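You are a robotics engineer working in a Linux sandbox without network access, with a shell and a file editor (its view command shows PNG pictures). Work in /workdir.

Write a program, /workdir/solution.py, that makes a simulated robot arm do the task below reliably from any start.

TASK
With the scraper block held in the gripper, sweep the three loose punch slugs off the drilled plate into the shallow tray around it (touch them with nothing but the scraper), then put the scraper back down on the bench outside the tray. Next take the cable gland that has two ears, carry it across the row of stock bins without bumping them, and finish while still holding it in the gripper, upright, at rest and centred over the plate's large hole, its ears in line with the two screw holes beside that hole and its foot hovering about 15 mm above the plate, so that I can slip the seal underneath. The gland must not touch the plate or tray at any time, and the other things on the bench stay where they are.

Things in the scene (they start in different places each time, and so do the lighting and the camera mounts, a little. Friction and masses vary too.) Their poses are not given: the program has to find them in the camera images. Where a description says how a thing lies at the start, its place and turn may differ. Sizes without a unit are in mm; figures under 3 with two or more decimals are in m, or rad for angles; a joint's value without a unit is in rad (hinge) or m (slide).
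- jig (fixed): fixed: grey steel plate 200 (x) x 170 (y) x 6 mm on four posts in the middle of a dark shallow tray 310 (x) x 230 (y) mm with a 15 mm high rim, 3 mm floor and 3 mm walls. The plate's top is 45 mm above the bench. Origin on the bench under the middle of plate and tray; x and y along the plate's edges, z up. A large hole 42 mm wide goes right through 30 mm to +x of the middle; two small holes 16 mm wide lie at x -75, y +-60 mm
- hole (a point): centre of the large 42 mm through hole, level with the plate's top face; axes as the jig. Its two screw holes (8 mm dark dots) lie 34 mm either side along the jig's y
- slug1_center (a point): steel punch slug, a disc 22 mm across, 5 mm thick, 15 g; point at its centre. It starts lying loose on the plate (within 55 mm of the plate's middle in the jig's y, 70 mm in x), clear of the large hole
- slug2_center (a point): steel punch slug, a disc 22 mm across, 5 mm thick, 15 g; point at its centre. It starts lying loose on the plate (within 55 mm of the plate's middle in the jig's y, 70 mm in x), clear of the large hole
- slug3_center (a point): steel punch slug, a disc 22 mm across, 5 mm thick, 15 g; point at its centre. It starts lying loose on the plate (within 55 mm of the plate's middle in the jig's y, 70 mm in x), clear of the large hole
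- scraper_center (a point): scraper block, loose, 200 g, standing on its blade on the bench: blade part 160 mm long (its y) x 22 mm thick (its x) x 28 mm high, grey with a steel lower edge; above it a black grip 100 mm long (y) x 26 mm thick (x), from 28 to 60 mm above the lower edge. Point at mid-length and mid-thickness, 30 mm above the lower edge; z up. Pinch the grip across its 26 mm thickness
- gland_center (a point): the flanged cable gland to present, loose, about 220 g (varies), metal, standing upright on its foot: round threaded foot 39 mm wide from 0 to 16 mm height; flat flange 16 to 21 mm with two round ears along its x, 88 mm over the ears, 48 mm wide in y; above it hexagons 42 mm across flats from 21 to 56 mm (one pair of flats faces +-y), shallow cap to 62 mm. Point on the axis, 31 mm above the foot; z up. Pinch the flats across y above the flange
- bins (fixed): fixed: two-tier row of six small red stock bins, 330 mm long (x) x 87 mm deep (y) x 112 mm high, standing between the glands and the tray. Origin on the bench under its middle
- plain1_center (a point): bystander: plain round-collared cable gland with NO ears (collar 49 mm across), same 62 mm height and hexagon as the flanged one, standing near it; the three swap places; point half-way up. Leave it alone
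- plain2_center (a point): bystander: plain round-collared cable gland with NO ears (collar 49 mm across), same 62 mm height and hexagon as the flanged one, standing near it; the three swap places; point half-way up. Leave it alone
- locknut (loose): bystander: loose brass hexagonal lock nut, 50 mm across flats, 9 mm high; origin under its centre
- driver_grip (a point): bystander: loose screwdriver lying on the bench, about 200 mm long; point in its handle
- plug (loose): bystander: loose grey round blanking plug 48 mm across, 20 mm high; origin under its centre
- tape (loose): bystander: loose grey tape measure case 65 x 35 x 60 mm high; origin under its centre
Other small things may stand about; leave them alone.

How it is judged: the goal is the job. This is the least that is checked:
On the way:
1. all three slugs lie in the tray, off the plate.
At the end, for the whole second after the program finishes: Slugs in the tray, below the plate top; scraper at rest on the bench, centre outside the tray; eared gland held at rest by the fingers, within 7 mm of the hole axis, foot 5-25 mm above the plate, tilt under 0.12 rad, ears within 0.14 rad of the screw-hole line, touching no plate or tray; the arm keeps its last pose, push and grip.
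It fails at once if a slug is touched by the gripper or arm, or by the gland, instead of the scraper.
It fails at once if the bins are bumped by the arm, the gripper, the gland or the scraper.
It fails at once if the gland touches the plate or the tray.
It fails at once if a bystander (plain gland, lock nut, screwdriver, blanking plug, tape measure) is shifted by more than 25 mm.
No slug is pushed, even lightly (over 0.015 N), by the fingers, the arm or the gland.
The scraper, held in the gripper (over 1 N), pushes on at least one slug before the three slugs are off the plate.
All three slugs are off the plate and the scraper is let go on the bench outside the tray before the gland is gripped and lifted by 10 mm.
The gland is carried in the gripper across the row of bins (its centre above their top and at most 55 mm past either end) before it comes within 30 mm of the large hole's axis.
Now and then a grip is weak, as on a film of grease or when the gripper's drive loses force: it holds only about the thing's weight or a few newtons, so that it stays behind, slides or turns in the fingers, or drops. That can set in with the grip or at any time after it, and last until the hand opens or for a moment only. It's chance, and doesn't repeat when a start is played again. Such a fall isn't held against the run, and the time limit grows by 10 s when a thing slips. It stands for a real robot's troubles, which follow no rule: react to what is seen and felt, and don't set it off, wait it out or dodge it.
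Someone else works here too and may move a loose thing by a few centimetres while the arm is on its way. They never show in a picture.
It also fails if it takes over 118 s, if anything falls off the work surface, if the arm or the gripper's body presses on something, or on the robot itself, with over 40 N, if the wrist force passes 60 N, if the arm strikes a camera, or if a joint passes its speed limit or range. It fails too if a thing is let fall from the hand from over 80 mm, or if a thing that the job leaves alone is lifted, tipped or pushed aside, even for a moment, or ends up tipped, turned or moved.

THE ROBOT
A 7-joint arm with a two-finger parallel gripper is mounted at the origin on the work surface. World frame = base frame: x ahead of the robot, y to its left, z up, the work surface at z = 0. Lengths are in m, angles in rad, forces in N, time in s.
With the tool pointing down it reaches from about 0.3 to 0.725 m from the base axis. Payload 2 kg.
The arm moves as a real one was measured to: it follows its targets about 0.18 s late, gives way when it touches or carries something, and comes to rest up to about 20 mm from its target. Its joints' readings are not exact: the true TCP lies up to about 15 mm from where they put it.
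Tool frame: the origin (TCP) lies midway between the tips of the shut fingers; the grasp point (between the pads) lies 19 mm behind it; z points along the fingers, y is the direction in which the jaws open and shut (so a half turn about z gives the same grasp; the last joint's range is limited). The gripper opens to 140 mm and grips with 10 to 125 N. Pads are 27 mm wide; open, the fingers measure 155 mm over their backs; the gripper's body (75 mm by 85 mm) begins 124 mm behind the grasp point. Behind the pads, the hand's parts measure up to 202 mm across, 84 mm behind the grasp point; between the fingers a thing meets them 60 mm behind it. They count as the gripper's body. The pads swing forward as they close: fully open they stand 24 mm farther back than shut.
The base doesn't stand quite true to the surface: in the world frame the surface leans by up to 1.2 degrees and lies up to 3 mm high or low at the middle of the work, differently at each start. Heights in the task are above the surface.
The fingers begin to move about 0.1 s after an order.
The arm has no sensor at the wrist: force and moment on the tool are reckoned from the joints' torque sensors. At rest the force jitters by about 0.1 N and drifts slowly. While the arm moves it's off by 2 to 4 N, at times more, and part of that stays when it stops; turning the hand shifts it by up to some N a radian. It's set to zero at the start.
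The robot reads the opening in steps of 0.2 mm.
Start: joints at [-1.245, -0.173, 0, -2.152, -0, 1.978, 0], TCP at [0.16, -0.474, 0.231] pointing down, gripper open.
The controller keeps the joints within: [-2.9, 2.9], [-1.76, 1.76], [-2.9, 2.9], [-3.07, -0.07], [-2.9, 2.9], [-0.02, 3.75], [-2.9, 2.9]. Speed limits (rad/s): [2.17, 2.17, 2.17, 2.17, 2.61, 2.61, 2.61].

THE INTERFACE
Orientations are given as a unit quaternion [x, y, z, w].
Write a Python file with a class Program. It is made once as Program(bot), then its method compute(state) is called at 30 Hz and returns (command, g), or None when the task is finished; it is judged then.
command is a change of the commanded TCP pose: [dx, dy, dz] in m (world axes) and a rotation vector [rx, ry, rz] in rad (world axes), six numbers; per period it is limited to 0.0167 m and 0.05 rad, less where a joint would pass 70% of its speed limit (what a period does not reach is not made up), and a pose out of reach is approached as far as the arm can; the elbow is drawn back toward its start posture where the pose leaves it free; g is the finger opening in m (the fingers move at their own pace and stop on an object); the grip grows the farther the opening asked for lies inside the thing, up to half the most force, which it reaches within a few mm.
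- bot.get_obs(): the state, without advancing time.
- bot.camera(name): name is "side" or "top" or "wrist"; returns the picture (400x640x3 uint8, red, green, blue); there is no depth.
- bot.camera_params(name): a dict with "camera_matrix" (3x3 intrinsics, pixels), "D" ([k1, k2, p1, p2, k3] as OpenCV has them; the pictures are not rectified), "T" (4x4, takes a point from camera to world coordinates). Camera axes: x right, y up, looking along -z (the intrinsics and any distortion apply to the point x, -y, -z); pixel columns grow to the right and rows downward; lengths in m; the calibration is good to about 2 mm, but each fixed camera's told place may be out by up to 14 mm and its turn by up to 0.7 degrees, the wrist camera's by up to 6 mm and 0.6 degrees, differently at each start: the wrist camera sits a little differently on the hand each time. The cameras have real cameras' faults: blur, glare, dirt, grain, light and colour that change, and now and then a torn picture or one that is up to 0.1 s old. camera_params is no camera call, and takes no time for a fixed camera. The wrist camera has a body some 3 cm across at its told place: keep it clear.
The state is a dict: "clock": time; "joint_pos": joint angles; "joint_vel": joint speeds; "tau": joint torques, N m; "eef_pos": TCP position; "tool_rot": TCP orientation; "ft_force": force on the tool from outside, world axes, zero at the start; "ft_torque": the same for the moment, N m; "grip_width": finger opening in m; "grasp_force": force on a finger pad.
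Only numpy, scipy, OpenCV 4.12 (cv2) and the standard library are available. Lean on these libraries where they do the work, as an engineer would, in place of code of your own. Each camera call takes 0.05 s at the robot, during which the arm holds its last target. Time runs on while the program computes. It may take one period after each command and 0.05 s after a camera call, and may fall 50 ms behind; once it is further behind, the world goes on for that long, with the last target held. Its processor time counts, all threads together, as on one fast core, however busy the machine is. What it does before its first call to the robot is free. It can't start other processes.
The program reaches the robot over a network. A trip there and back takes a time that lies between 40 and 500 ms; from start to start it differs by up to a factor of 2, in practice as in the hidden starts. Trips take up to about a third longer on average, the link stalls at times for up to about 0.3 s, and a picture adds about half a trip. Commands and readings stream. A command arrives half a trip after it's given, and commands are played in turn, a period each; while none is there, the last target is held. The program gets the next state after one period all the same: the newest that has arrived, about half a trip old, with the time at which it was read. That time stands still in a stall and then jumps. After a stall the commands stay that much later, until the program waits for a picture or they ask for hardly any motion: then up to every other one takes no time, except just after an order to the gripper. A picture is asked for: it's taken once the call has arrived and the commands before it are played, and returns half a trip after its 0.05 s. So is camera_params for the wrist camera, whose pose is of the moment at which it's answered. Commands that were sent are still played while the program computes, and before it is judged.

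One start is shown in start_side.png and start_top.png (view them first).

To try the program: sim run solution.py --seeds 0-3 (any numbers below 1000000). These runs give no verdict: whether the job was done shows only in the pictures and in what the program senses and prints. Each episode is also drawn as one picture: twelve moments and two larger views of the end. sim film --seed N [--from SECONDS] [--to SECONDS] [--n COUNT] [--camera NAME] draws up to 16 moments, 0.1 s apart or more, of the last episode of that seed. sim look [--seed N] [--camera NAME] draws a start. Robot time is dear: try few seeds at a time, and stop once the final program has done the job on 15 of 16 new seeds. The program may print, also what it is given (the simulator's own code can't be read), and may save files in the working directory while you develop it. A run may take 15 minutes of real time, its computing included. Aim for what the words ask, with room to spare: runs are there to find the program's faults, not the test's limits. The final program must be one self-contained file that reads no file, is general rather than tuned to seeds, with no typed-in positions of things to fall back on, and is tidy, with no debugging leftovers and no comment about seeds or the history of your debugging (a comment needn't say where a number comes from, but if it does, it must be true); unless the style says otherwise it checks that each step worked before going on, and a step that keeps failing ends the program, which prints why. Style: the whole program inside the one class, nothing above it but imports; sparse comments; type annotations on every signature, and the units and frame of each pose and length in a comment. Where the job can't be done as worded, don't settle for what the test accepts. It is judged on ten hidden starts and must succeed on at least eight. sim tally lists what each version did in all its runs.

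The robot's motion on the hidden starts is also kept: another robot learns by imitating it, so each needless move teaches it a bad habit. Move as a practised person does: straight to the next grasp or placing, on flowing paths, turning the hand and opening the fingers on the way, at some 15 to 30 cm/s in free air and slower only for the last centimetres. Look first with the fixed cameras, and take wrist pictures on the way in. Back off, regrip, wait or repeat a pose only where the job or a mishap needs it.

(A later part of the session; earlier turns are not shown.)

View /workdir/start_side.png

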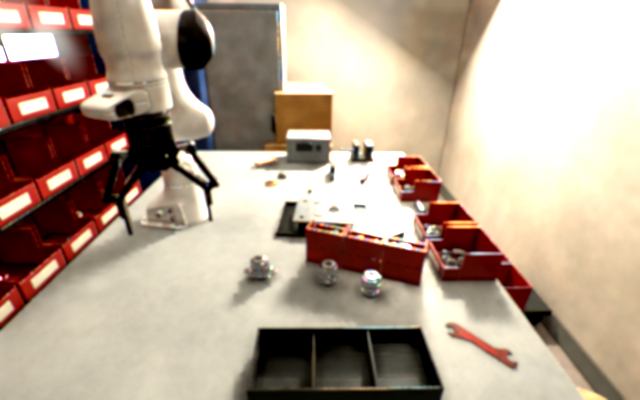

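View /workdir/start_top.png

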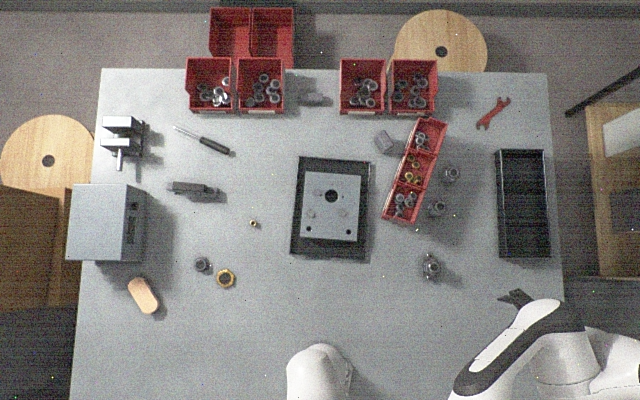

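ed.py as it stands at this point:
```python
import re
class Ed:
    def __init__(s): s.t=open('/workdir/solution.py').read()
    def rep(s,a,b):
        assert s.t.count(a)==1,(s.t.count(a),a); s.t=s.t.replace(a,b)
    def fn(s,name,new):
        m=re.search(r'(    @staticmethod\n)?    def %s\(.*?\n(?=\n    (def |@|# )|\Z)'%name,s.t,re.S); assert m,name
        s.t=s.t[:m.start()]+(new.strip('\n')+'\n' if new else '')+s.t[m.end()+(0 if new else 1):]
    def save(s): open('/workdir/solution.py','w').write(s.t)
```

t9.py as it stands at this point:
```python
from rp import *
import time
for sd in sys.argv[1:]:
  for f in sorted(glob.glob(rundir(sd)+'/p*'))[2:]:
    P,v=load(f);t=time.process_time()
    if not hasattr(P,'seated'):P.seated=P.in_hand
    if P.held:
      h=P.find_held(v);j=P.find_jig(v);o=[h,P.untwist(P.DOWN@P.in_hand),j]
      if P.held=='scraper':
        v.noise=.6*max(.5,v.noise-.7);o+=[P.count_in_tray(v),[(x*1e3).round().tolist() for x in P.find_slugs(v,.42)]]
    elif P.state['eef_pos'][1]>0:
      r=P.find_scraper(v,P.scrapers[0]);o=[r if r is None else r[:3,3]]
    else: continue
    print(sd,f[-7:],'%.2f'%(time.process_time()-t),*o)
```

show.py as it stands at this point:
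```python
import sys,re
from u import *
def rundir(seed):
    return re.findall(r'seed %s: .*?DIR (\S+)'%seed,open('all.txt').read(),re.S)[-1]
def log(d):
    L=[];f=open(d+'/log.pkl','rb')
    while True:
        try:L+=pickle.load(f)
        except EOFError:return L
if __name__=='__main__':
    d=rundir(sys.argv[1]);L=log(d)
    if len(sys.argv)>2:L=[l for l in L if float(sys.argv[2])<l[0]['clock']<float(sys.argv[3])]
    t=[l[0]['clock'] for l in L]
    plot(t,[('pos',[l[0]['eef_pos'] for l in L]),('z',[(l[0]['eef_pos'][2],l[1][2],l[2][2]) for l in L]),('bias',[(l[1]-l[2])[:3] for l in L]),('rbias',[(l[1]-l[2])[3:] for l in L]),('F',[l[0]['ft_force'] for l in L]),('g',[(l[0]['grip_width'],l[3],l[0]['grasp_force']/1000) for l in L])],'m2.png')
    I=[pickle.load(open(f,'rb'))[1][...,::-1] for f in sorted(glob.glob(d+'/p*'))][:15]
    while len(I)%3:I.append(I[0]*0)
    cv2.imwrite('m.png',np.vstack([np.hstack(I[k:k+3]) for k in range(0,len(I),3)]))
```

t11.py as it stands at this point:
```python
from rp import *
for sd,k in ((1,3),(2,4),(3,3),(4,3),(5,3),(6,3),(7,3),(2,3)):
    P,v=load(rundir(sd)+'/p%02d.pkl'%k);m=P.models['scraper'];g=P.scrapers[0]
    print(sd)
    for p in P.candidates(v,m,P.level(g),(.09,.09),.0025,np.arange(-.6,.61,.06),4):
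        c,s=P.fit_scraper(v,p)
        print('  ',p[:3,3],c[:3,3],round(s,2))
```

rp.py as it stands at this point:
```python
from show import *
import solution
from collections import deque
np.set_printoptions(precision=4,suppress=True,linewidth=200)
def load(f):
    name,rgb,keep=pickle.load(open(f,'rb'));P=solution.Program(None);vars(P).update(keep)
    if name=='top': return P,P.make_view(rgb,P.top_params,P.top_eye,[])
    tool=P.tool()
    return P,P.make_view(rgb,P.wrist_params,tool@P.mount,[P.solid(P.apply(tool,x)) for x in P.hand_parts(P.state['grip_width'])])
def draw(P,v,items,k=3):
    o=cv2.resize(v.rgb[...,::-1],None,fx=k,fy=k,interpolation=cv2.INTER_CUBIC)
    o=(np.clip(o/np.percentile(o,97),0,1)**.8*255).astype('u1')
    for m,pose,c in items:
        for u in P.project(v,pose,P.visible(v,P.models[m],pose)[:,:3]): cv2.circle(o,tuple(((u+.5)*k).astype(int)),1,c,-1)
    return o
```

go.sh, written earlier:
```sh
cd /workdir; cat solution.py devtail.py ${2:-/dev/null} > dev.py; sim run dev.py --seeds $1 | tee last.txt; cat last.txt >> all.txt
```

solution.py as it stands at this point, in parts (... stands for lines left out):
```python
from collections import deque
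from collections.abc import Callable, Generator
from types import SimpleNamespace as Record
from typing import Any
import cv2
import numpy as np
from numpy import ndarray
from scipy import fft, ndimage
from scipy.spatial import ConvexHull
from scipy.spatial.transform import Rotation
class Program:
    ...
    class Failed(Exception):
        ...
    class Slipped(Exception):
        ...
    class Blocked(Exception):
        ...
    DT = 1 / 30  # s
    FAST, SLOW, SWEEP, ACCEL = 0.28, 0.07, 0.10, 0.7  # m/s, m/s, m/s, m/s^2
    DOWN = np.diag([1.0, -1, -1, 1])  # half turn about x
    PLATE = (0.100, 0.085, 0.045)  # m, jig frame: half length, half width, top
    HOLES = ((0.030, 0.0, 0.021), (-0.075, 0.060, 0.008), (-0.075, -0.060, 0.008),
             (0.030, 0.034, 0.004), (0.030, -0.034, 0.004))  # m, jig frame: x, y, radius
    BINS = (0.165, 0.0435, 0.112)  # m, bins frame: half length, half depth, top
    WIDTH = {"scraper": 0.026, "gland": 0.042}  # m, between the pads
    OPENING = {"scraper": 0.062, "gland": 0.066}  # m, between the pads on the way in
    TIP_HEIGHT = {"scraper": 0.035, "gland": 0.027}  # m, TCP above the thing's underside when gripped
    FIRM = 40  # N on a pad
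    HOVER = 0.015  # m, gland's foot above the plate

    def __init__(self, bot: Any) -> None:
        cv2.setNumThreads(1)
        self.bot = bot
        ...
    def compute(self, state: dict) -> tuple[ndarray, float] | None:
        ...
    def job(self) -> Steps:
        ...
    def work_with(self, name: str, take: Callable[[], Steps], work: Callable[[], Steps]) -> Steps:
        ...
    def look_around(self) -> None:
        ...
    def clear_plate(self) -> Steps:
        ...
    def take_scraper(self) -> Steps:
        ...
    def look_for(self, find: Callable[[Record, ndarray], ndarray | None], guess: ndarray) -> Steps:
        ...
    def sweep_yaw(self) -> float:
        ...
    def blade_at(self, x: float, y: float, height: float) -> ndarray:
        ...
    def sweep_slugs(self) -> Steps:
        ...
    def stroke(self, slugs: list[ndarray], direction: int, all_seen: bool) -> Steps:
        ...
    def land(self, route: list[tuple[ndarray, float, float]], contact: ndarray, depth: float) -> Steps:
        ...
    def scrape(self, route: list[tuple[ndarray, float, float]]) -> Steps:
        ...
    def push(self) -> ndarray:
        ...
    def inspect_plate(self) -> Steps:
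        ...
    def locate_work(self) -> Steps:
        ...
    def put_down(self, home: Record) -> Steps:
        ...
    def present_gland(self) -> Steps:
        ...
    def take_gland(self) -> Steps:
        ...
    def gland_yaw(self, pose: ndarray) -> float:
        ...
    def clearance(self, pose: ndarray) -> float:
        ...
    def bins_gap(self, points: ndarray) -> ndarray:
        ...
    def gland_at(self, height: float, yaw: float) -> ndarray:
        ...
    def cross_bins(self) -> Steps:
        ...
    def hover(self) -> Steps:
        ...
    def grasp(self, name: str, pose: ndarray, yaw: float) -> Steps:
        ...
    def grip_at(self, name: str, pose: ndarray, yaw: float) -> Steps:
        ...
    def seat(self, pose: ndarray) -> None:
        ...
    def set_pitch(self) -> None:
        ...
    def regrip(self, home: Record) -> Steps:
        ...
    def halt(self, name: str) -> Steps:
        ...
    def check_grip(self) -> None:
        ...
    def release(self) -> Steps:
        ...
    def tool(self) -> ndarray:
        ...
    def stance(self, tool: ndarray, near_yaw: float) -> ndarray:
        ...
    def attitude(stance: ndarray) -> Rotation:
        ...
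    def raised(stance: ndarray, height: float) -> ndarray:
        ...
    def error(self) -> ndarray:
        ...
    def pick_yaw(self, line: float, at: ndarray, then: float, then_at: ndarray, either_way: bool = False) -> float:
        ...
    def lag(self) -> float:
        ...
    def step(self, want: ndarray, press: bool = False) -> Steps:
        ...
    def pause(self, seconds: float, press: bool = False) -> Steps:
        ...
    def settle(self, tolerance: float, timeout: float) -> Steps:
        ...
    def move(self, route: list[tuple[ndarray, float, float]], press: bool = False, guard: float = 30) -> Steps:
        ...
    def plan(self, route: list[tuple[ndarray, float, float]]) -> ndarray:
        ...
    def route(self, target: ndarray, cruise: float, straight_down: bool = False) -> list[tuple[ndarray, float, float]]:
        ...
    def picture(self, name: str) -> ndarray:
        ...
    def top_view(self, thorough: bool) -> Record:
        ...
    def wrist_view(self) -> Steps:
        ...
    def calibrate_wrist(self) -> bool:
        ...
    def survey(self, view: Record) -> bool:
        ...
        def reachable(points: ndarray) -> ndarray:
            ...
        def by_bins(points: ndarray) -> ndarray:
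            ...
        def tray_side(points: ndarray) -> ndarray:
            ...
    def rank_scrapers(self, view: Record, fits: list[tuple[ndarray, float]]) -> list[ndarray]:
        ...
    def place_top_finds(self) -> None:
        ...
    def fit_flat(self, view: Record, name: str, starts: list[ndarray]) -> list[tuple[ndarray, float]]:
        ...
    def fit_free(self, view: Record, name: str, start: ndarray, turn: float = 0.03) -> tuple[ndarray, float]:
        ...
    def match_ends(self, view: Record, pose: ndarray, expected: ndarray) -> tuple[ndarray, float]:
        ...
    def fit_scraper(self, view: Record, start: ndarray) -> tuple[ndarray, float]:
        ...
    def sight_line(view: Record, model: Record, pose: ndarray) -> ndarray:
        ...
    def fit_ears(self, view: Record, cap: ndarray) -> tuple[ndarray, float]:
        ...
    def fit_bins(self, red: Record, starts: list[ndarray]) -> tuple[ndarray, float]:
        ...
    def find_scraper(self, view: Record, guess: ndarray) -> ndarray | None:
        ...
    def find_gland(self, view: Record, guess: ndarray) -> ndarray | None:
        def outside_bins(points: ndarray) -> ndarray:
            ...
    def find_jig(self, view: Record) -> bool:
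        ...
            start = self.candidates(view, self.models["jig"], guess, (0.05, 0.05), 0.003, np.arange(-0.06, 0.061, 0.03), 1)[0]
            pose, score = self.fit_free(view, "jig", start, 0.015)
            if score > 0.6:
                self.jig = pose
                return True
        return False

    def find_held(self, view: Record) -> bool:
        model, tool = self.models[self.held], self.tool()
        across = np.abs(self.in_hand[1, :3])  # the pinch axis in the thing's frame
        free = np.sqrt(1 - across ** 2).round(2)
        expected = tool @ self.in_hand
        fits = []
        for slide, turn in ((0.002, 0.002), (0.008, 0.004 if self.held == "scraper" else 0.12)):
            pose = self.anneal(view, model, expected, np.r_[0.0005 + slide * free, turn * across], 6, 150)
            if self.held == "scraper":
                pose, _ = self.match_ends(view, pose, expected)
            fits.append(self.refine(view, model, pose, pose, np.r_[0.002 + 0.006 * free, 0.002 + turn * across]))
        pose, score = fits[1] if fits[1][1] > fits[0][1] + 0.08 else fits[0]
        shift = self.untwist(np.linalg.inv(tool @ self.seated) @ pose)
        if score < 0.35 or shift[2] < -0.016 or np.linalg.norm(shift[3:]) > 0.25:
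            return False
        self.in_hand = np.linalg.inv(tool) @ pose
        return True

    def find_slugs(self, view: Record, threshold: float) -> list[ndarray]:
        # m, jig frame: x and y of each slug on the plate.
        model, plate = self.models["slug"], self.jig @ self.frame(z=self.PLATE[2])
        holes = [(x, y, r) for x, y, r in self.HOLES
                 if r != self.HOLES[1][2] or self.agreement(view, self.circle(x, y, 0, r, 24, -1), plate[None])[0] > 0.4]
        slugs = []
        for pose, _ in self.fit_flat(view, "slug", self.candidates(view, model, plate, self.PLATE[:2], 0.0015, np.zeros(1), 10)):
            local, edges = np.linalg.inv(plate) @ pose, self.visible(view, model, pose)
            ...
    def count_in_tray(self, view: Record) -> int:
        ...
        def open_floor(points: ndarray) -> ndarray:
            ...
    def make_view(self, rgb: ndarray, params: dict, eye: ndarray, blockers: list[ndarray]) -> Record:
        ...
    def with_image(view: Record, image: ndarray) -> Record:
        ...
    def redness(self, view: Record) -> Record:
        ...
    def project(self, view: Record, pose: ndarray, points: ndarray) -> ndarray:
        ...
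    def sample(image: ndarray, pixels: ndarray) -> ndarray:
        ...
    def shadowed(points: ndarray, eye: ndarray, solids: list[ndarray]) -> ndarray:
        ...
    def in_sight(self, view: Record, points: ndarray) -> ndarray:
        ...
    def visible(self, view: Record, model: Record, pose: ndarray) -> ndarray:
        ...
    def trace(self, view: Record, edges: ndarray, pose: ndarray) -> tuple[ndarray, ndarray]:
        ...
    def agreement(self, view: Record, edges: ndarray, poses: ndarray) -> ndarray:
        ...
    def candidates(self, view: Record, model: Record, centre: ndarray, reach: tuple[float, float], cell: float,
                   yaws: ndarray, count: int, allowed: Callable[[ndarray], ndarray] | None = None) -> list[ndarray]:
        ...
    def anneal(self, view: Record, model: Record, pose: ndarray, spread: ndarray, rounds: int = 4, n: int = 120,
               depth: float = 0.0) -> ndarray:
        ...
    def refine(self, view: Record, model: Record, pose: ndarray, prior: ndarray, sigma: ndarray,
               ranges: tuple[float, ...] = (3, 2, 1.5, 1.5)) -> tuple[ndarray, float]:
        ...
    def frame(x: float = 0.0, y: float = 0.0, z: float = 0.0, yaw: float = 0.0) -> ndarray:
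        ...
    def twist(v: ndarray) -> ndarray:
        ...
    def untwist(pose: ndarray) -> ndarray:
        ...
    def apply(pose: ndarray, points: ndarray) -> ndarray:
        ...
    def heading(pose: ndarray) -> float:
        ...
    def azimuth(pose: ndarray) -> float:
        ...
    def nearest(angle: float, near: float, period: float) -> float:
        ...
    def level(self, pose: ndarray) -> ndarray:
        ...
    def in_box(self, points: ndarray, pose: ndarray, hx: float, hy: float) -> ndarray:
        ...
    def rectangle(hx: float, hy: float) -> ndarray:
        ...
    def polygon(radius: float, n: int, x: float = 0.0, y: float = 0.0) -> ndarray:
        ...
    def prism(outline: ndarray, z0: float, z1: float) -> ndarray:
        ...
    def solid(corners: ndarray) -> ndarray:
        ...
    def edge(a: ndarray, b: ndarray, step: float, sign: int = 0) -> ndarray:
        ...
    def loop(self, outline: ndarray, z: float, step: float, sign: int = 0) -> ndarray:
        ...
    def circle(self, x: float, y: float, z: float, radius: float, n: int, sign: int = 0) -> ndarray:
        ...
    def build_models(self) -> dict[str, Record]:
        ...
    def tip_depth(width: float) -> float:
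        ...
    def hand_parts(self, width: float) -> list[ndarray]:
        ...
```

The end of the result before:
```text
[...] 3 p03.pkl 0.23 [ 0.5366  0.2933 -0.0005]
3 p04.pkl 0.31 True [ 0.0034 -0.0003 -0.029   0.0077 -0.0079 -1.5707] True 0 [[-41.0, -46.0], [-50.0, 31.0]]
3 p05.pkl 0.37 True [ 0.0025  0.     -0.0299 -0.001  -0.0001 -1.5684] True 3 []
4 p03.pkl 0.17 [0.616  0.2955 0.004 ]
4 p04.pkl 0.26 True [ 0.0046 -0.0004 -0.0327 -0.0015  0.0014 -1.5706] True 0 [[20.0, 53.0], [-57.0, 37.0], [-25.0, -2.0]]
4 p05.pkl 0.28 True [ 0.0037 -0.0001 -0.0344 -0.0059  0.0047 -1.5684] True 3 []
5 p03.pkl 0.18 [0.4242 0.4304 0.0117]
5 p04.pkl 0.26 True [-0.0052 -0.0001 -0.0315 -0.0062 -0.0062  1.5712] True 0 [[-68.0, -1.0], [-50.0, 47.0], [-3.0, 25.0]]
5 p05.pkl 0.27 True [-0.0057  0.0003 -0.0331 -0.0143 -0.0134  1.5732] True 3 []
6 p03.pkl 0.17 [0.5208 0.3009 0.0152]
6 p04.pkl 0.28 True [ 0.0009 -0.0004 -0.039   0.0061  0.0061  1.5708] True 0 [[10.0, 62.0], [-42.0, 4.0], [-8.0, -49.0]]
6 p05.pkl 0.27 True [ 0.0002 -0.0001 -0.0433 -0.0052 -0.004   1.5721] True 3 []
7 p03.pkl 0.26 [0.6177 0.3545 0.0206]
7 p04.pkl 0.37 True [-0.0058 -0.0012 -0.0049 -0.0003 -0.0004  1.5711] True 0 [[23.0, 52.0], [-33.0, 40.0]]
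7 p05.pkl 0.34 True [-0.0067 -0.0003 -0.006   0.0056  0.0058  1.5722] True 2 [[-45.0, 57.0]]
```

```bash
cd /workdir; python3 - <<'E'
from ed import Ed
e=Ed()
e.rep('"scraper": 0.035,','"scraper": 0.032,')
e.fn('find_held','''
    def find_held(self, view: Record) -> bool:
        model, tool = self.models[self.held], self.tool()
        across = np.abs(self.in_hand[1, :3])  # the pinch axis in the thing's frame
        free = np.sqrt((1 - across ** 2).clip(0))
        expected = tool @ self.in_hand
        pose = self.anneal(view, model, expected, np.r_[0.0005 + 0.002 * free, 0, 0, 0])
        if self.held == "scraper":
            pose, _ = self.match_ends(view, pose, expected)
        pose, score = self.refine(view, model, pose, pose, np.r_[0.002 + 0.004 * free, 2e-4, 2e-4, 0.003])
        if self.held == "gland":
            slid = self.anneal(view, model, expected, np.r_[0.0005 + 0.008 * free, 0.12 * across], 7, 200)
            slid, slid_score = self.refine(view, model, slid, slid, np.r_[0.002 + 0.004 * free, 0.002 + 0.1 * across])
            if slid_score > score + 0.1:
                pose, score = slid, slid_score
        shift = self.untwist(np.linalg.inv(tool @ self.seated) @ pose)
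        if score < 0.33 or shift[2] < -0.016 or np.linalg.norm(shift[3:]) > 0.25:
            return False
        self.in_hand = np.linalg.inv(tool) @ pose
        return True
''')
e.save()
E
OMP_NUM_THREADS=1 python3 t9.py 2 3 5 | grep 'True$'; bash go.sh 4,6,7,8
```

```text
2 p08.pkl 0.07 True [ 0.0005  0.     -0.023  -0.     -0.      3.141 ] True
2 p09.pkl 0.08 True [ 0.0003 -0.0001 -0.0222 -0.0052 -0.0015  3.1407] True
2 p10.pkl 0.08 True [ 0.0004 -0.     -0.0222 -0.0094 -0.0022  3.1404] True
2 p11.pkl 0.08 True [ 0.0005  0.     -0.0222 -0.0127 -0.0031  3.1401] True
3 p07.pkl 0.07 True [-0.0037  0.0001 -0.0268  0.0662  0.0001 -3.1408] True
3 p08.pkl 0.08 True [-0.0046 -0.0001 -0.0295  0.0129  0.0002 -3.1411] True
3 p09.pkl 0.08 True [-0.0043 -0.     -0.0291  0.0237  0.0003 -3.1406] True
3 p10.pkl 0.08 True [-0.0041  0.     -0.029   0.032   0.0002 -3.1401] True
5 p07.pkl 0.08 True [ 0.0008  0.0005 -0.028  -0.      0.     -2.0943] True
5 p08.pkl 0.08 True [ 0.0014  0.0004 -0.0296 -0.0021  0.0024 -2.0939] True
5 p09.pkl 0.08 True [ 0.0004  0.0005 -0.0277 -0.0031  0.0022 -2.0938] True
seed 4: ran (36.84 s, 0.59 s of it while the program computed)
  peaks (forces smoothed over 0.04 s; joint_speed as a share of its limit): {'wrist_N': 19.24, 'joint_speed': 0.44}
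  printed:
    DIR /workdir/d/run_1799219860_20341
    0.5 cal True [ 0.0014 -0.0002  0.0016 -0.0003  0.0006  0.001 ]
    6.0 scraper (array([0.6146, 0.2955, 0.0023]), array([ 0.0119, -0.0137, -0.0256]), array([0.581])) trips [0.23 0.24 0.36]
    8.2 grasp scraper True err [ 0.0011  0.0003  0.0027 -0.0029  0.0042 -0.0008] w 0.0239 F 63.2
    10.9 held True 0.58 [ 0.0005  0.0029  0.0015 -0.     -0.      0.0004]
    10.9 jig True 0.94 [ 0.0198  0.0009  0.009  -0.0056 -0.0095  0.0025]
    10.9 slugs [[-57.0, 37.0], [-24.0, -2.0]] tray 0
    12.7 land scraper dz -0.0058 [-1.1 -1.3  5.1 -0.7  0.5 -0. ]
    17.3 held True 0.59 [-0.0002 -0.0004 -0.0009  0.     -0.      0.0005]
    17.3 jig True 0.93 [ 0.0005 -0.0016 -0.0003  0.0015  0.0049  0.0039]
    17.3 slugs [] tray 3
    19.6 land scraper dz 0.0022 [-1.3  0.1  3.7 -0.   0.2 -0. ]
    24.2 gland (array([ 0.5891, -0.3579,  0.0123]), array([-0.0012, -0.0106,  0.0037]), array([0.7257]), 'room', [-0.002, 0.034, 0.025])
    26.3 grasp gland True err [ 0.0036 -0.0022  0.0023 -0.0003  0.0021 -0.0031] w 0.0394 F 63.1
    30.2 held True 0.63 [ 0.0003  0.0003 -0.0014 -0.     -0.      0.0007]
    30.2 jig True 0.83 [ 0.0029 -0.0016 -0.0008 -0.0016 -0.0085 -0.0005]
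    30.2    FOOT [-0.0097 -0.004   0.0479  0.01    0.0153  1.5994]
    32.1 held True 0.61 [-0.0001 -0.0001 -0.0001 -0.     -0.      0.0005]
    32.1 jig True 0.71 [-0.0017  0.001  -0.0004  0.0022  0.003   0.0019]
    32.1    FOOT [ 0.0027 -0.0017  0.014  -0.0067  0.0039  1.5697]
    35.4 held True 0.61 [ 0.0001  0.0003 -0.0007 -0.     -0.      0.0006]
    35.4 jig True 0.79 [-0.0006  0.0004  0.0001 -0.001  -0.0007 -0.0001]
    35.4    FOOT [ 0.001  -0.0004  0.0142 -0.0024  0.0019  1.5592]
    Done: the gland hovers over the large hole.
seed 6: ran (38.69 s, 0.88 s of it while the program computed)
  peaks (forces smoothed over 0.04 s; joint_speed as a share of its limit): {'wrist_N': 8.7, 'joint_speed': 0.4}
  printed:
    DIR /workdir/d/run_1799219859_20342
    0.5 cal True [ 0.0026 -0.0019 -0.0072 -0.0002  0.0001 -0.0012]
    6.4 scraper (array([0.5227, 0.3051, 0.0052]), array([-0.0129, -0.0128, -0.0023]), array([0.5525])) trips [0.22 0.18 0.29 0.19 0.21]
    8.4 grasp scraper True err [ 0.0012 -0.0003  0.0033 -0.006  -0.0009 -0.0011] w 0.0237 F 62.6
    11.2 held True 0.51 [-0.0006  0.002   0.0017 -0.      0.     -0.0005]
    11.2 jig True 0.92 [ 0.0137  0.001   0.0089 -0.0017 -0.0097 -0.0131]
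    11.2 slugs [[-8.0, -49.0], [-42.0, 4.0]] tray 0
    12.9 land scraper dz -0.0045 [ 0.6  0.9  4.1 -0.2  0.1  0.1]
    17.6 held True 0.58 [ 0.0004  0.0002 -0.0011  0.      0.      0.0001]
    17.6 jig True 0.91 [-0.0005 -0.0014  0.0003 -0.0015  0.0052 -0.003 ]
    17.6 slugs [] tray 3
    20.0 land scraper dz 0.0015 [-1.  -0.3  3.6 -0.   0.1  0. ]
    25.1 gland (array([ 0.5195, -0.3995,  0.0079]), array([-0.0052, -0.0011, -0.0151]), array([0.6463]), 'room', [0.03, 0.023, 0.001])
    27.2 grasp gland True err [ 0.0021 -0.0008  0.0023  0.0054 -0.0007  0.0117] w 0.0396 F 63.3
    31.0 held True 0.58 [ 0.0006  0.0001  0.0006 -0.      0.      0.0003]
    31.0 jig True 0.91 [ 0.001  -0.0013 -0.0016 -0.0005  0.0025 -0.0013]
    31.0    FOOT [-0.0101 -0.      0.0525  0.0019  0.0037  1.574 ]
    32.9 held True 0.63 [ 0.0006  0.0002 -0.0018 -0.      0.      0.0005]
    32.9 jig True 0.81 [-0.0013  0.0014 -0.0004  0.0033 -0.0005  0.0008]
    32.9    FOOT [ 0.0014 -0.0006  0.0109 -0.      0.0062  1.571 ]
    35.9 held True 0.64 [ 0.0001  0.     -0.0001 -0.      0.      0.0004]
    35.9 jig True 0.8 [-0.0006  0.0001 -0.0001 -0.0002  0.0007  0.0008]
    35.9    FOOT [ 0.0032 -0.0021  0.0148 -0.0091  0.0025  1.5698]
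    37.3 held True 0.64 [ 0.      0.     -0.0001 -0.      0.      0.0003]
    37.3 jig True 0.82 [ 0.0004  0.0004  0.0002  0.001  -0.0011 -0.0012]
    37.3    FOOT [ 0.0006 -0.0012  0.0146 -0.0054  0.0023  1.5678]
    Done: the gland hovers over the large hole.
seed 7: ran (38.76 s, 0.96 s of it while the program computed)
  peaks (forces smoothed over 0.04 s; joint_speed as a share of its limit): {'wrist_N': 12.2, 'joint_speed': 0.57}
  printed:
    DIR /workdir/d/run_1799219859_20344
    0.5 cal True [ 0.0031  0.0011 -0.0044 -0.0028 -0.0003 -0.0034]
    6.2 scraper (array([0.6163, 0.3558, 0.0197]), array([ 0.0184, -0.0179, -0.0178]), array([0.6151])) trips [0.22 0.21 0.25]
    8.6 grasp scraper True err [-0.0001  0.0003  0.0016 -0.0044  0.0039 -0.0187] w 0.0234 F 61.5
    11.4 held True 0.76 [-0.0001  0.0023 -0.0035 -0.     -0.      0.0019]
    11.4 jig True 0.92 [ 0.0114  0.0001  0.01    0.0089 -0.0165 -0.0135]
    11.4 slugs [[-33.0, 40.0], [74.0, -20.0], [27.0, 51.0]] tray 0
    13.2 land scraper dz -0.0000 [-1.9 -1.2  4.6 -0.1  0.3  0. ]
    17.8 held True 0.86 [ 0.0004 -0.0001 -0.002  -0.     -0.      0.0014]
    17.8 jig True 0.94 [-0.0002  0.0002 -0.0004  0.0002  0.0085 -0.0038]
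    17.8 slugs [] tray 3
    21.0 land scraper dz -0.0028 [-0.2 -0.7  3.7 -0.2 -0.  -0. ]
    26.1 gland (array([ 0.5592, -0.3882,  0.004 ]), array([-0.0054, -0.0036,  0.0016]), array([0.4976]), 'room', [0.048, 0.013, 0.013])
    28.2 grasp gland True err [ 0.002  -0.0023  0.0025  0.0002  0.0026  0.0036] w 0.0396 F 63.1
    32.3 held True 0.67 [ 0.0013  0.0002 -0.0012 -0.      0.     -0.0004]
    32.3 jig True 0.9 [ 0.0022 -0.001  -0.0009 -0.0063  0.0005  0.0014]
    32.3    FOOT [-0.0105 -0.0018  0.0475  0.0049  0.0044  1.5648]
    34.1 held True 0.65 [-0.0005  0.0001 -0.0015 -0.      0.     -0.0004]
    34.1 jig True 0.93 [-0.0015  0.0014 -0.0003 -0.0019 -0.0074  0.0016]
    34.1    FOOT [ 0.0016 -0.0025  0.0117  0.0057  0.008   1.5656]
    37.3 held True 0.64 [ 0.     -0.      0.0002 -0.      0.     -0.0004]
    37.3 jig True 0.93 [-0.0003  0.0002  0.0002  0.0005 -0.0004 -0.0001]
    37.3    FOOT [ 0.0015 -0.0025  0.0153 -0.0095  0.0077  1.571 ]
    Done: the gland hovers over the large hole.
seed 8: ran (16.88 s, 0.82 s of it while the program computed)
  peaks (forces smoothed over 0.04 s; joint_speed as a share of its limit): {'wrist_N': 2.66, 'joint_speed': 0.41}; upsets: ['scraper was moved 16 mm at 5.2 s']
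  printed:
    DIR /workdir/d/run_1799219860_20343
    0.6 cal True [ 0.0044  0.0016 -0.0042  0.0003 -0.0016  0.0004]
    6.1 scraper None trips [0.24 0.23 0.33]
    7.0 scraper None trips [0.24 0.23 0.33 0.22]
    10.1 scraper None trips [0.24 0.23 0.33 0.22 0.24]
    11.0 scraper None trips [0.24 0.23 0.33 0.22 0.24 0.26]
    14.5 scraper None trips [0.24 0.23 0.33 0.22 0.24 0.26 0.27]
    15.4 scraper None trips [0.24 0.23 0.33 0.22 0.24 0.26 0.27 0.28]
    Stopped: could not find the scraper standing and grip it.
seed 4 drawn, picture: /workdir/pics/film_15_4.png
seed 6 drawn, picture: /workdir/pics/film_15_6.png
seed 7 drawn, picture: /workdir/pics/film_15_7.png
seed 8 drawn, picture: /workdir/pics/film_15_8.png
4 run
```

```bash
cd /workdir; python3 show.py 8; cp m.png m3.png; sed -i 's/^for sd,k in .*/for sd,k in eval(sys.argv[1]):/' t11.py; python3 t11.py "[(8,3),(8,4)]"; python3 -c "
from rp import *
P,v=load(rundir(8)+'/p03.pkl');print([s[:2,3] for s in P.scrapers])"; python3 show.py 4
```

View /workdir/m3.png

View /workdir/m2.png

```text
8
   [0.3681 0.4828 0.    ] [ 0.3698  0.4924 -0.0174] 0.26
   [0.3667 0.4356 0.    ] [ 0.3554  0.4482 -0.0094] 0.26
   [0.387  0.4504 0.    ] [0.3889 0.4511 0.0018] 0.2
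   [0.2509 0.4058 0.    ] [0.2671 0.3921 0.0219] 0.2
8
   [0.3681 0.4828 0.    ] [ 0.3701  0.4918 -0.0176] 0.24
   [0.3679 0.4335 0.    ] [ 0.3547  0.4487 -0.0088] 0.26
   [0.2509 0.4058 0.    ] [0.2676 0.3931 0.0203] 0.22
   [0.3722 0.4013 0.    ] [ 0.3726  0.4027 -0.0071] 0.21
[array([0.3577, 0.3876]), array([0.2414, 0.5017]), array([0.6703, 0.3357])]
```

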